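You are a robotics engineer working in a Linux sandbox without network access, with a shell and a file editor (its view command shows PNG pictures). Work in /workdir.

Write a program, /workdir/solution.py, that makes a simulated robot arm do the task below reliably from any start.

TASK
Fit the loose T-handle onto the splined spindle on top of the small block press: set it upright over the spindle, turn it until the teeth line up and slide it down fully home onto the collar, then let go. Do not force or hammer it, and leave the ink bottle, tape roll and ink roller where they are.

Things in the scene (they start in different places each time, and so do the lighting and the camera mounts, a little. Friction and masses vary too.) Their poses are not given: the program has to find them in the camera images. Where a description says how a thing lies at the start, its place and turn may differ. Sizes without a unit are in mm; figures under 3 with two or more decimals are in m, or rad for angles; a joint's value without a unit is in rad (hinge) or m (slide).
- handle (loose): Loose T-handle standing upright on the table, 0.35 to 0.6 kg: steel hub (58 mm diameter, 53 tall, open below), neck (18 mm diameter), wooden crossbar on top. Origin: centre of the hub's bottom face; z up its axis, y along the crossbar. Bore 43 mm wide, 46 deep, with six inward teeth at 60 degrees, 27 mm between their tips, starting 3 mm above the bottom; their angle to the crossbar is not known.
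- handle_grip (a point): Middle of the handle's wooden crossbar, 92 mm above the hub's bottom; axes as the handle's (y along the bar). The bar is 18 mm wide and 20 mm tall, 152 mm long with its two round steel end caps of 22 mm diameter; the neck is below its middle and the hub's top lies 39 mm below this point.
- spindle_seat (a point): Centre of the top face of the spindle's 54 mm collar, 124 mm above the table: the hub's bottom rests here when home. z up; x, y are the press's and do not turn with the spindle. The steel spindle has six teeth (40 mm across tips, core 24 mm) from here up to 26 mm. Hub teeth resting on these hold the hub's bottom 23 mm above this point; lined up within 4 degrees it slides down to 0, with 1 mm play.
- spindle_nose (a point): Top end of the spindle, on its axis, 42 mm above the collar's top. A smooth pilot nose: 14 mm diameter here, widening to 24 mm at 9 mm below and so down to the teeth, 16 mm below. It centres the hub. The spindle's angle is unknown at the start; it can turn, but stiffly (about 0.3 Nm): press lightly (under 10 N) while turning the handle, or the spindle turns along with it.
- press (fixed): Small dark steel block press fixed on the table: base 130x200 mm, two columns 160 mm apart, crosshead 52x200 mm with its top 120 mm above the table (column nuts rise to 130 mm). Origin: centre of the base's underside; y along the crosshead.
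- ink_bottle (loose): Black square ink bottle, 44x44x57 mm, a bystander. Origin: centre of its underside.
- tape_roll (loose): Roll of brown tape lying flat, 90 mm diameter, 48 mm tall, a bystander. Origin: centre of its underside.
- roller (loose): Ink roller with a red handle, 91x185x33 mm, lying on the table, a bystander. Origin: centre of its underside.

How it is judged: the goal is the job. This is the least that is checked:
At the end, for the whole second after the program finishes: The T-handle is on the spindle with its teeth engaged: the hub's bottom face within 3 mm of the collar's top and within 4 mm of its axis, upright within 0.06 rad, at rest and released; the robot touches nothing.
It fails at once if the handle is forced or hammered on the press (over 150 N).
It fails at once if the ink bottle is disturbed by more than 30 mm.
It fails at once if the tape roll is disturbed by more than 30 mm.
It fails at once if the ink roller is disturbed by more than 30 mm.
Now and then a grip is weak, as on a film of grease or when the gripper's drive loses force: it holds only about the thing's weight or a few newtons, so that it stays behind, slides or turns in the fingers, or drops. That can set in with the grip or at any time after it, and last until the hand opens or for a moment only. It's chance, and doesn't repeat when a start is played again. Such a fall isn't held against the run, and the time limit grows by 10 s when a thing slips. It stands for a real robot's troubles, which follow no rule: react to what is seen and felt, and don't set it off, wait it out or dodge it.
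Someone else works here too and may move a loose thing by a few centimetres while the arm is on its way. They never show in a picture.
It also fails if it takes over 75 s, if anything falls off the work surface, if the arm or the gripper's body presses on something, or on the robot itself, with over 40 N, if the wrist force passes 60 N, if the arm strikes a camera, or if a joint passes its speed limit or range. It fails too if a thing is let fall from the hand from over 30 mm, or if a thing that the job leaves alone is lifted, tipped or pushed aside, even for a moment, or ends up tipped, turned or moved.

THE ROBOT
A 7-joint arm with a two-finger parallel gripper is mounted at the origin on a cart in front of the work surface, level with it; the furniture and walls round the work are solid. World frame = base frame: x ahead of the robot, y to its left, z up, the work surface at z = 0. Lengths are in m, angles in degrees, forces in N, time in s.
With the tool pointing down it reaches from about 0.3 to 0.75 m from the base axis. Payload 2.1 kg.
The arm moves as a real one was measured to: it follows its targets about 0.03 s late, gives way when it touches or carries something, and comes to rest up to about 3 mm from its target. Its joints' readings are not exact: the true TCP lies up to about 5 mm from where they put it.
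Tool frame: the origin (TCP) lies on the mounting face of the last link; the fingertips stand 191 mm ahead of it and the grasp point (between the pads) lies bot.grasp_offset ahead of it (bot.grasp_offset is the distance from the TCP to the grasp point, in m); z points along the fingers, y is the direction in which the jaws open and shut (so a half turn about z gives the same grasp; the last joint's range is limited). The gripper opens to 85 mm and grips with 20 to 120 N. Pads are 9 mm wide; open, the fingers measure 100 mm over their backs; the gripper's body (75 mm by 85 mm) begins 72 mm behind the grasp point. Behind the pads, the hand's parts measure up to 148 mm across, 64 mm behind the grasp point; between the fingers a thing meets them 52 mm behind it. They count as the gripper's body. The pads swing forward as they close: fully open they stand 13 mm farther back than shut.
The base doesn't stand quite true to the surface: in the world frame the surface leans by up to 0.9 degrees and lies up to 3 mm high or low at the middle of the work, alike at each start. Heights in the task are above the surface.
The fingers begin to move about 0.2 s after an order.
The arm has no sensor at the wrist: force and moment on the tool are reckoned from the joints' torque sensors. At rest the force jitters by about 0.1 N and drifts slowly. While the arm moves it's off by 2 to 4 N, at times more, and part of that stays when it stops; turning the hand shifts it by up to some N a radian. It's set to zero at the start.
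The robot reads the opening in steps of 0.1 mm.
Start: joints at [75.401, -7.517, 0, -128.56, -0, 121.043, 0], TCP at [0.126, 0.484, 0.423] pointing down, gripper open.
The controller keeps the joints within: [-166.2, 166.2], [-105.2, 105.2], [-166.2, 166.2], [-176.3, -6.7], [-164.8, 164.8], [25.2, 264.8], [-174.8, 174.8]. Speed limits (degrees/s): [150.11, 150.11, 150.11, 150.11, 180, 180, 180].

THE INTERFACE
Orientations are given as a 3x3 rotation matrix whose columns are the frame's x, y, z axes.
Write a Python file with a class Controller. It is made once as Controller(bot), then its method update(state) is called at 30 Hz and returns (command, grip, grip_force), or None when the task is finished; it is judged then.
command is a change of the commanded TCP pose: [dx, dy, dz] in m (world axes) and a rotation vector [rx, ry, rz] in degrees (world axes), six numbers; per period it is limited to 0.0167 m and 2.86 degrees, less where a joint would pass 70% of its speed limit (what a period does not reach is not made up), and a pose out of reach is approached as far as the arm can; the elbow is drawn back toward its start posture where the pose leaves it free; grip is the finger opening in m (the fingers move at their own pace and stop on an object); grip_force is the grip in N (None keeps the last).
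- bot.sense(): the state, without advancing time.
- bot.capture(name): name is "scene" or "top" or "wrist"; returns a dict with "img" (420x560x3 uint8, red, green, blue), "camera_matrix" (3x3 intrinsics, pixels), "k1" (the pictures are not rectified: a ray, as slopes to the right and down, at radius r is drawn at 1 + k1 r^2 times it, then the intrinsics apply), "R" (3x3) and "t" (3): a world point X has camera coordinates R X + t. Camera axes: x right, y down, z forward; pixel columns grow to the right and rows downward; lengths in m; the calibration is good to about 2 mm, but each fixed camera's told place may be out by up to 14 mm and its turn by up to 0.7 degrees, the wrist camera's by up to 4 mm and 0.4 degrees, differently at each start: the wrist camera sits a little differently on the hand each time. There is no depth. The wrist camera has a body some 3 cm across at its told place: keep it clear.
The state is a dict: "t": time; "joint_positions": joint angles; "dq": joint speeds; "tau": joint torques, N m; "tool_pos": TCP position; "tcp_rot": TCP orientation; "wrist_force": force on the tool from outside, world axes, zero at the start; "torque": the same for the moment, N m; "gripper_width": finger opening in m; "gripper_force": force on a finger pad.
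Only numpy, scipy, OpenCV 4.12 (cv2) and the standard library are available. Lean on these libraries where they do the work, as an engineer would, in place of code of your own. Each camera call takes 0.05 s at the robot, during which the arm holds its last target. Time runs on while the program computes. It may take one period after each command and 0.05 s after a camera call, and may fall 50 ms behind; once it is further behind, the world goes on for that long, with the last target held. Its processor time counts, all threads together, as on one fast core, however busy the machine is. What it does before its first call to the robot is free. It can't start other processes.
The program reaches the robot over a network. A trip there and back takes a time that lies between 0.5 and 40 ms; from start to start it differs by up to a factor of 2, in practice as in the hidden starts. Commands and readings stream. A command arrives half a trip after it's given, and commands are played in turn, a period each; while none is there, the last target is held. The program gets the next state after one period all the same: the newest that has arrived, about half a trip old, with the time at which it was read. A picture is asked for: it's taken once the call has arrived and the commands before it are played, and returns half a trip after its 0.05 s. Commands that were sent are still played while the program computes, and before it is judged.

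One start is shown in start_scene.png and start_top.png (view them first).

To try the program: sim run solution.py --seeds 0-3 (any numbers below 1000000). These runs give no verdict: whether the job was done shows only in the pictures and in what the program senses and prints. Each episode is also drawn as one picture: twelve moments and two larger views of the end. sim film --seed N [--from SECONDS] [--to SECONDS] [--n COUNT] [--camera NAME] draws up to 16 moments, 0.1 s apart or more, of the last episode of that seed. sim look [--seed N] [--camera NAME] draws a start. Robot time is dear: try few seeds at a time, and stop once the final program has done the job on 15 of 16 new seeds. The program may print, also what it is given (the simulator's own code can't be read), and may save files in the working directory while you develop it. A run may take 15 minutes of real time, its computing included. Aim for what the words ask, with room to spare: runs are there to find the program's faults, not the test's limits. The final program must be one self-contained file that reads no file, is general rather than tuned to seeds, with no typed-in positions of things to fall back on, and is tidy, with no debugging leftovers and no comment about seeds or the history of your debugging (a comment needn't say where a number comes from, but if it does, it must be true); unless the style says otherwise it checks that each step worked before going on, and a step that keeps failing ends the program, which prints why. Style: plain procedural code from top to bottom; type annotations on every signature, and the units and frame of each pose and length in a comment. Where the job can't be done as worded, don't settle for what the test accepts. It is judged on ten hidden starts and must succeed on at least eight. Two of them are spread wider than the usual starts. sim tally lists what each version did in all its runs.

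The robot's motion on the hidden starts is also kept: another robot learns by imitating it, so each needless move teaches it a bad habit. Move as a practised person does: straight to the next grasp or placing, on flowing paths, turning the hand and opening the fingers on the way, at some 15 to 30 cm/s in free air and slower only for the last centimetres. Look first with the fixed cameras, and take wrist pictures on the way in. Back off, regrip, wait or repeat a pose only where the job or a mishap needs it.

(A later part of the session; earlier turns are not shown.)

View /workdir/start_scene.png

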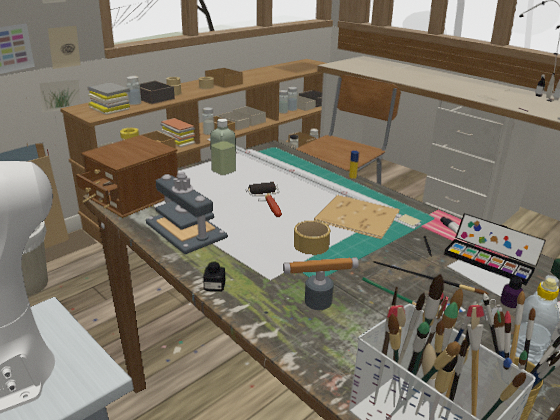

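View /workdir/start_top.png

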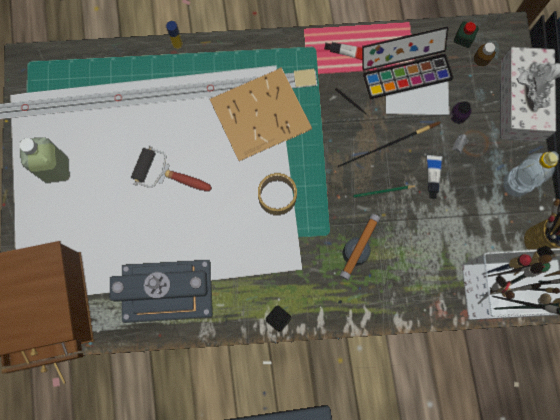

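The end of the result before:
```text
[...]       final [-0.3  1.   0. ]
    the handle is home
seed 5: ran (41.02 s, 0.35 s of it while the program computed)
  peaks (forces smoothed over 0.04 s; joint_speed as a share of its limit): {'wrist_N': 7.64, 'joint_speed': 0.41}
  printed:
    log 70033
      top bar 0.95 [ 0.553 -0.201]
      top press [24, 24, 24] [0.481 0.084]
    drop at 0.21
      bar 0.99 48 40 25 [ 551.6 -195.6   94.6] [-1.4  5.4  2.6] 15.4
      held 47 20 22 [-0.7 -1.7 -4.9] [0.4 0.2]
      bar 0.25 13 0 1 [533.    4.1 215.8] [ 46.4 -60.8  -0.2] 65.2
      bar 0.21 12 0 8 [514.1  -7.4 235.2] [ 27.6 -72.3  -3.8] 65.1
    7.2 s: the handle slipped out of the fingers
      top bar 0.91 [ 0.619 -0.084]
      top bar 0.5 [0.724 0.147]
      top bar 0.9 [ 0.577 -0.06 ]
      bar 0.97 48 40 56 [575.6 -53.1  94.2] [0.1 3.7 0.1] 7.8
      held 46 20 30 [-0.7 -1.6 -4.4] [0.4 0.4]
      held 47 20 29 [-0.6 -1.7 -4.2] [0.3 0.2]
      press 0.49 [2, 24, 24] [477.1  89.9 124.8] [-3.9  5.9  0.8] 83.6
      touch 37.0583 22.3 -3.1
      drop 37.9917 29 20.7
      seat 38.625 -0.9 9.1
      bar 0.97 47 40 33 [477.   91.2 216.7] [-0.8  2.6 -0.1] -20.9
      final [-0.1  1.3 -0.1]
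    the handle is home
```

```bash
cd /workdir; grep -c DBG solution.py; awk 'length>120' solution.py; sim run solution.py --seeds 1000-1007
```

```text
0
seed 1000: ran (11.06 s, 0.11 s of it while the program computed)
  peaks (forces smoothed over 0.04 s; joint_speed as a share of its limit): {'wrist_N': 8.71, 'joint_speed': 0.25}; upsets: ['handle was moved 30 mm at 1.5 s']
  printed:
    the handle is home
seed 1001: ran (12.64 s, 0.12 s of it while the program computed)
  peaks (forces smoothed over 0.04 s; joint_speed as a share of its limit): {'wrist_N': 9.48, 'joint_speed': 0.44}; upsets: ['handle was moved 31 mm at 3.5 s']
  printed:
    the handle is home
seed 1002: ran (11.2 s, 0.13 s of it while the program computed)
  peaks (forces smoothed over 0.04 s; joint_speed as a share of its limit): {'wrist_N': 9.16, 'joint_speed': 0.28}
  printed:
    the handle is home
seed 1003: ran (12.33 s, 0.07 s of it while the program computed)
  peaks (forces smoothed over 0.04 s; joint_speed as a share of its limit): {'wrist_N': 8.12, 'joint_speed': 0.32}; upsets: ['handle was moved 34 mm at 2.8 s']
  printed:
    the handle is home
seed 1004: ran (11.62 s, 0.1 s of it while the program computed)
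  peaks (forces smoothed over 0.04 s; joint_speed as a share of its limit): {'wrist_N': 9.94, 'joint_speed': 0.3}; upsets: ['handle was moved 32 mm at 2.6 s']
  printed:
    the handle is home
seed 1005: ran (10.72 s, 0.12 s of it while the program computed)
  peaks (forces smoothed over 0.04 s; joint_speed as a share of its limit): {'wrist_N': 8.48, 'joint_speed': 0.53}
  printed:
    the handle is home
seed 1006: ran (13.35 s, 0.12 s of it while the program computed)
  peaks (forces smoothed over 0.04 s; joint_speed as a share of its limit): {'wrist_N': 17.19, 'joint_speed': 0.3}; upsets: ['handle was moved 27 mm at 2.3 s']
  printed:
    5.5 s: the grip went weak on lifting
    the handle is home
seed 1007: ran (10.45 s, 0.14 s of it while the program computed)
  peaks (forces smoothed over 0.04 s; joint_speed as a share of its limit): {'wrist_N': 9.1, 'joint_speed': 0.26}; upsets: ['handle was moved 19 mm at 1.9 s']
  printed:
    the handle is home
seed 1000 drawn, picture: /workdir/pics/film_66_1000.png
seed 1001 drawn, picture: /workdir/pics/film_66_1001.png
seed 1002 drawn, picture: /workdir/pics/film_66_1002.png
seed 1003 drawn, picture: /workdir/pics/film_66_1003.png
seed 1004 drawn, picture: /workdir/pics/film_66_1004.png
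seed 1005 drawn, picture: /workdir/pics/film_66_1005.png
seed 1006 drawn, picture: /workdir/pics/film_66_1006.png
seed 1007 drawn, picture: /workdir/pics/film_66_1007.png
8 run
```

```bash
cd /workdir; sim film --seed 1006 --from 2.6 --to 7.1 --n 16 --camera wrist; sim run solution.py --seeds 1008-1015 | grep -v drawn; ls pics | grep part
```

```text
picture: /workdir/pics/part_2_1006.png
seed 1008: ran (12.32 s, 0.19 s of it while the program computed)
  peaks (forces smoothed over 0.04 s; joint_speed as a share of its limit): {'wrist_N': 7.89, 'joint_speed': 0.25}; upsets: ['handle was moved 19 mm at 2.0 s']
  printed:
    4.8 s: the grip went weak on lifting
    the handle is home
seed 1009: ran (11.73 s, 0.11 s of it while the program computed)
  peaks (forces smoothed over 0.04 s; joint_speed as a share of its limit): {'wrist_N': 8.77, 'joint_speed': 0.34}; upsets: ['handle was moved 32 mm at 3.4 s']
  printed:
    the handle is home
seed 1010: ran (12.97 s, 0.09 s of it while the program computed)
  peaks (forces smoothed over 0.04 s; joint_speed as a share of its limit): {'wrist_N': 10.51, 'joint_speed': 0.39}
  printed:
    the handle is home
seed 1011: ran (11.46 s, 0.09 s of it while the program computed)
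  peaks (forces smoothed over 0.04 s; joint_speed as a share of its limit): {'wrist_N': 8.12, 'joint_speed': 0.3}; upsets: ['handle was moved 32 mm at 2.5 s']
  printed:
    the handle is home
seed 1012: ran (10.64 s, 0.09 s of it while the program computed)
  peaks (forces smoothed over 0.04 s; joint_speed as a share of its limit): {'wrist_N': 8.24, 'joint_speed': 0.25}
  printed:
    the handle is home
seed 1013: ran (12.57 s, 0.11 s of it while the program computed)
  peaks (forces smoothed over 0.04 s; joint_speed as a share of its limit): {'wrist_N': 8.81, 'joint_speed': 0.35}; upsets: ['handle was moved 30 mm at 3.4 s']
  printed:
    the handle is home
seed 1014: ran (11.29 s, 0.11 s of it while the program computed)
  peaks (forces smoothed over 0.04 s; joint_speed as a share of its limit): {'wrist_N': 9.1, 'joint_speed': 0.27}
  printed:
    the handle is home
seed 1015: ran (11.3 s, 0.11 s of it while the program computed)
  peaks (forces smoothed over 0.04 s; joint_speed as a share of its limit): {'wrist_N': 8.29, 'joint_speed': 0.48}; upsets: ['handle was moved 29 mm at 2.7 s']
  printed:
    the handle is home
8 run
part_0_0.png
part_1_5.png
part_2_1006.png
```

```bash
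cd /workdir; python3 - <<'E'
import cv2,glob,numpy as np
ims=[]
for s in range(1000,1016):
    im=cv2.imread(sorted(glob.glob(f'pics/film_*_{s}.png'))[-1])
    a=cv2.resize(im[675:,:600],(400,300));b=cv2.resize(im[450:675,900:][30:180,50:250],(400,300),interpolation=cv2.INTER_CUBIC)
    t=np.hstack([a,b]);cv2.putText(t,str(s),(300,290),0,.9,(0,0,255),2);ims.append(t)
for h in (0,1): cv2.imwrite(f'pics/end{h}.png',np.vstack([np.hstack(ims[h*8+i:h*8+i+2]) for i in range(0,8,2)]))
E
sim tally solution.py
```

View /workdir/pics/part_2_1006.png

View /workdir/pics/end0.png

View /workdir/pics/end1.png

```text
versions 1-5: 22 runs
version 6, dev/logged.py: 4 runs, on seeds 0-3; peak wrist force 9 N, highest fall 0 mm, largest shift of a thing to be left alone 0 mm
version 7, dev/logged.py: 6 runs, on seeds 4-9; peak wrist force 52 N, highest fall 612 mm, largest shift of a thing to be left alone 0 mm
version 8, dev/logged.py: 8 runs, on seeds 4-11; peak wrist force 10 N, highest fall 0 mm, largest shift of a thing to be left alone 0 mm
version 9, dev/logged.py: 6 runs, on seeds 1-6; peak wrist force 15 N, highest fall 625 mm, largest shift of a thing to be left alone 5 mm
version 10, dev/logged.py: 1 runs, on seeds 5; peak wrist force 9 N, highest fall 56 mm, largest shift of a thing to be left alone 0 mm
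version 11, dev/logged.py: 1 runs, on seeds 1; peak wrist force 14 N, highest fall 143 mm, largest shift of a thing to be left alone 0 mm
version 12, dev/logged.py: 6 runs, on seeds 12-17; peak wrist force 10 N, highest fall 0 mm, largest shift of a thing to be left alone 0 mm
version 13, dev/logged.py: 1 runs, on seeds 7; peak wrist force 9 N, highest fall 0 mm, largest shift of a thing to be left alone 0 mm
version 14, dev/logged.py: 1 runs, on seeds 12; peak wrist force 12 N, highest fall 11 mm, largest shift of a thing to be left alone 0 mm
version 15, dev/logged.py: 1 runs, on seeds 10; peak wrist force 15 N, highest fall 0 mm, largest shift of a thing to be left alone 0 mm
version 16, dev/logged.py: 1 runs, on seeds 5; peak wrist force 8 N, highest fall 46 mm, largest shift of a thing to be left alone 0 mm
version 17, solution.py as it stands: 16 runs, on seeds 1000-1015; peak wrist force 17 N, highest fall 0 mm, largest shift of a thing to be left alone 0 mm
```

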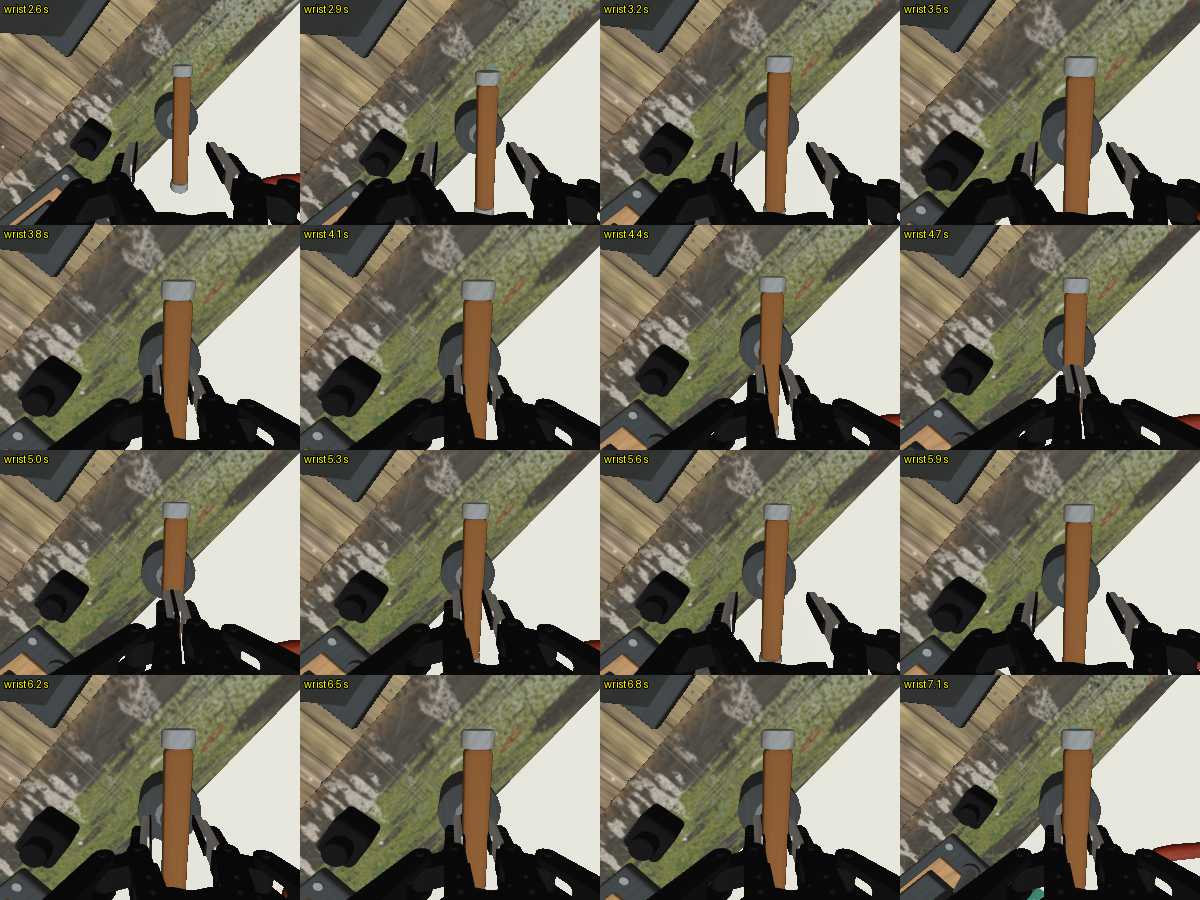

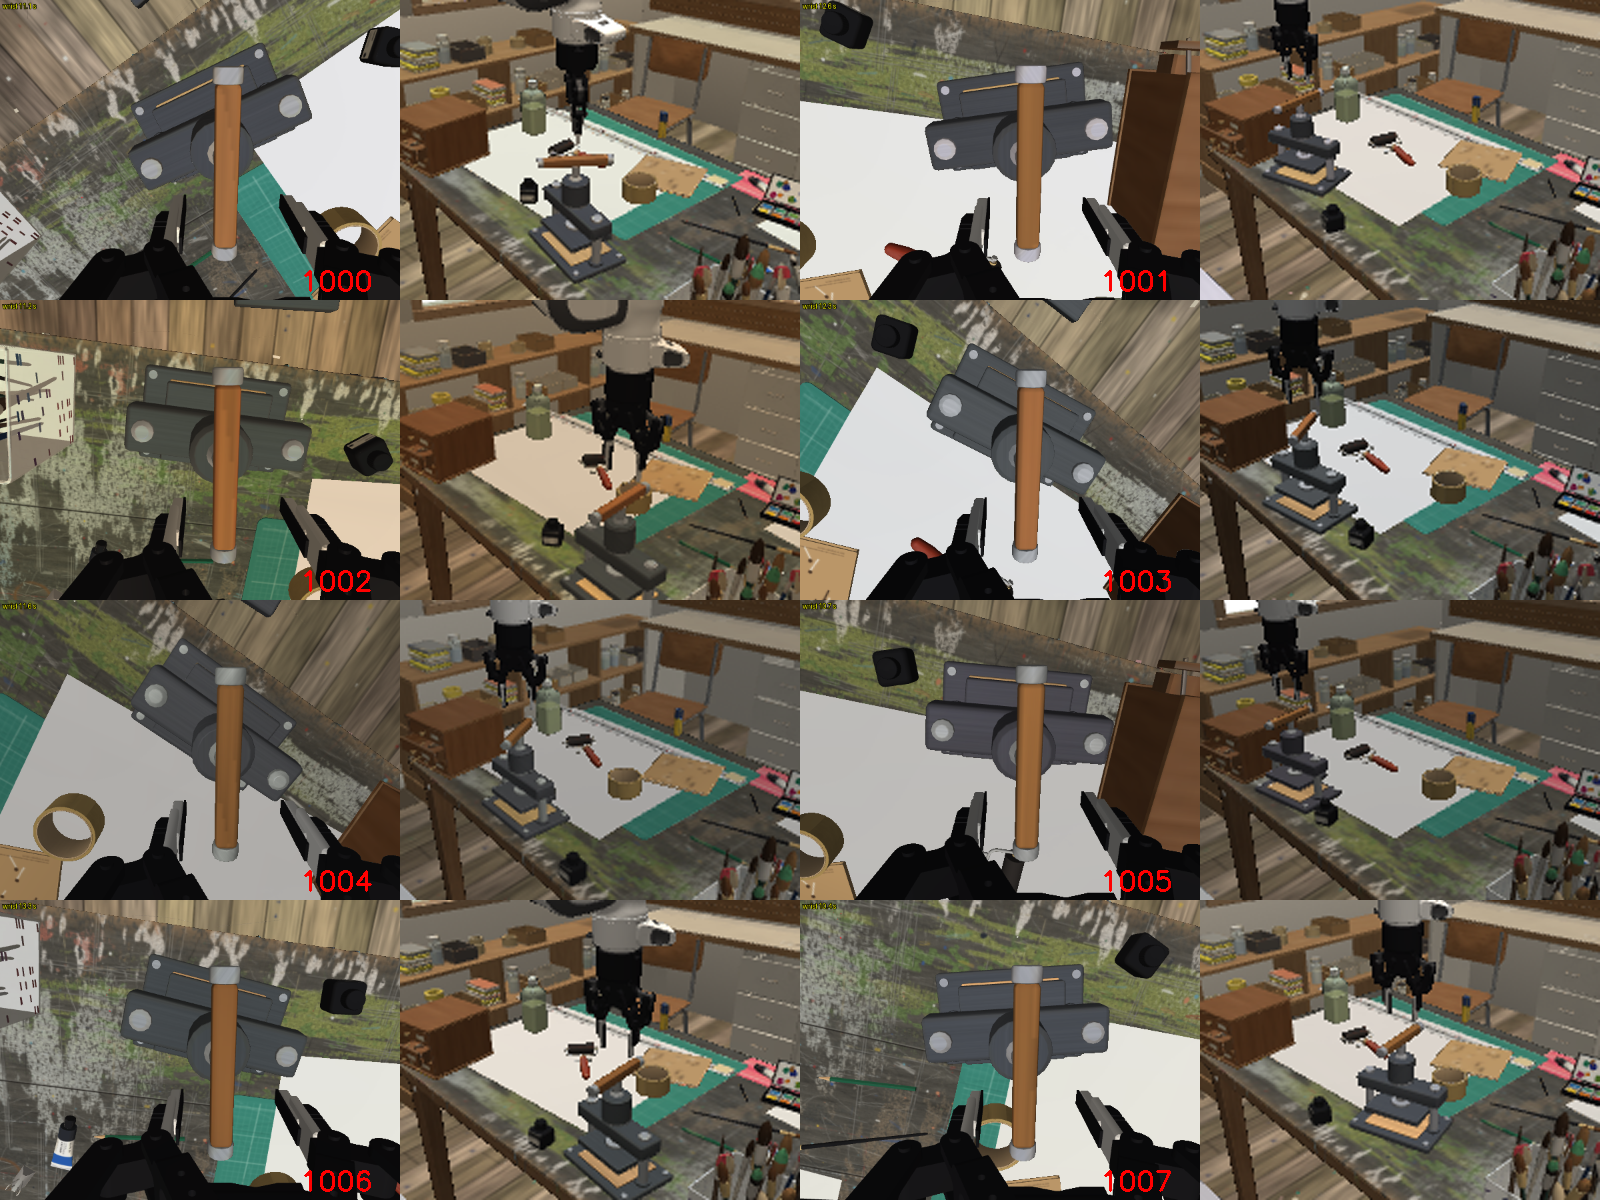

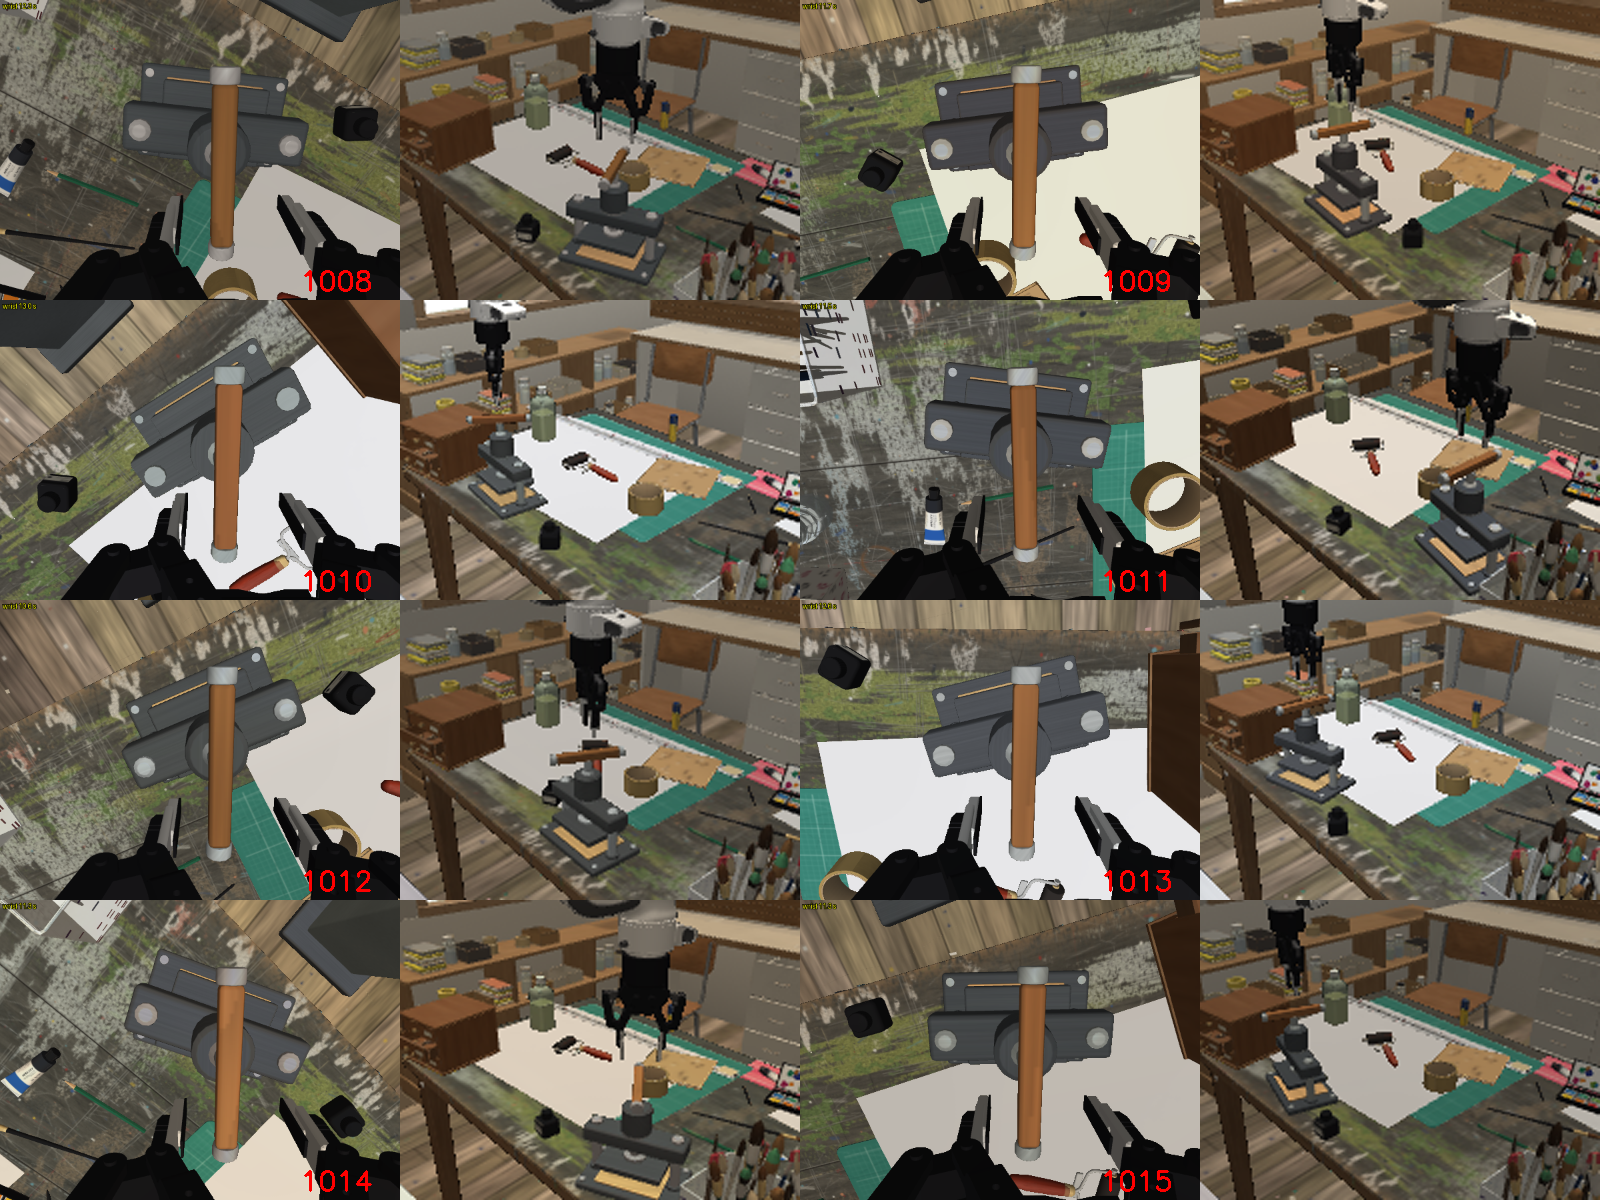

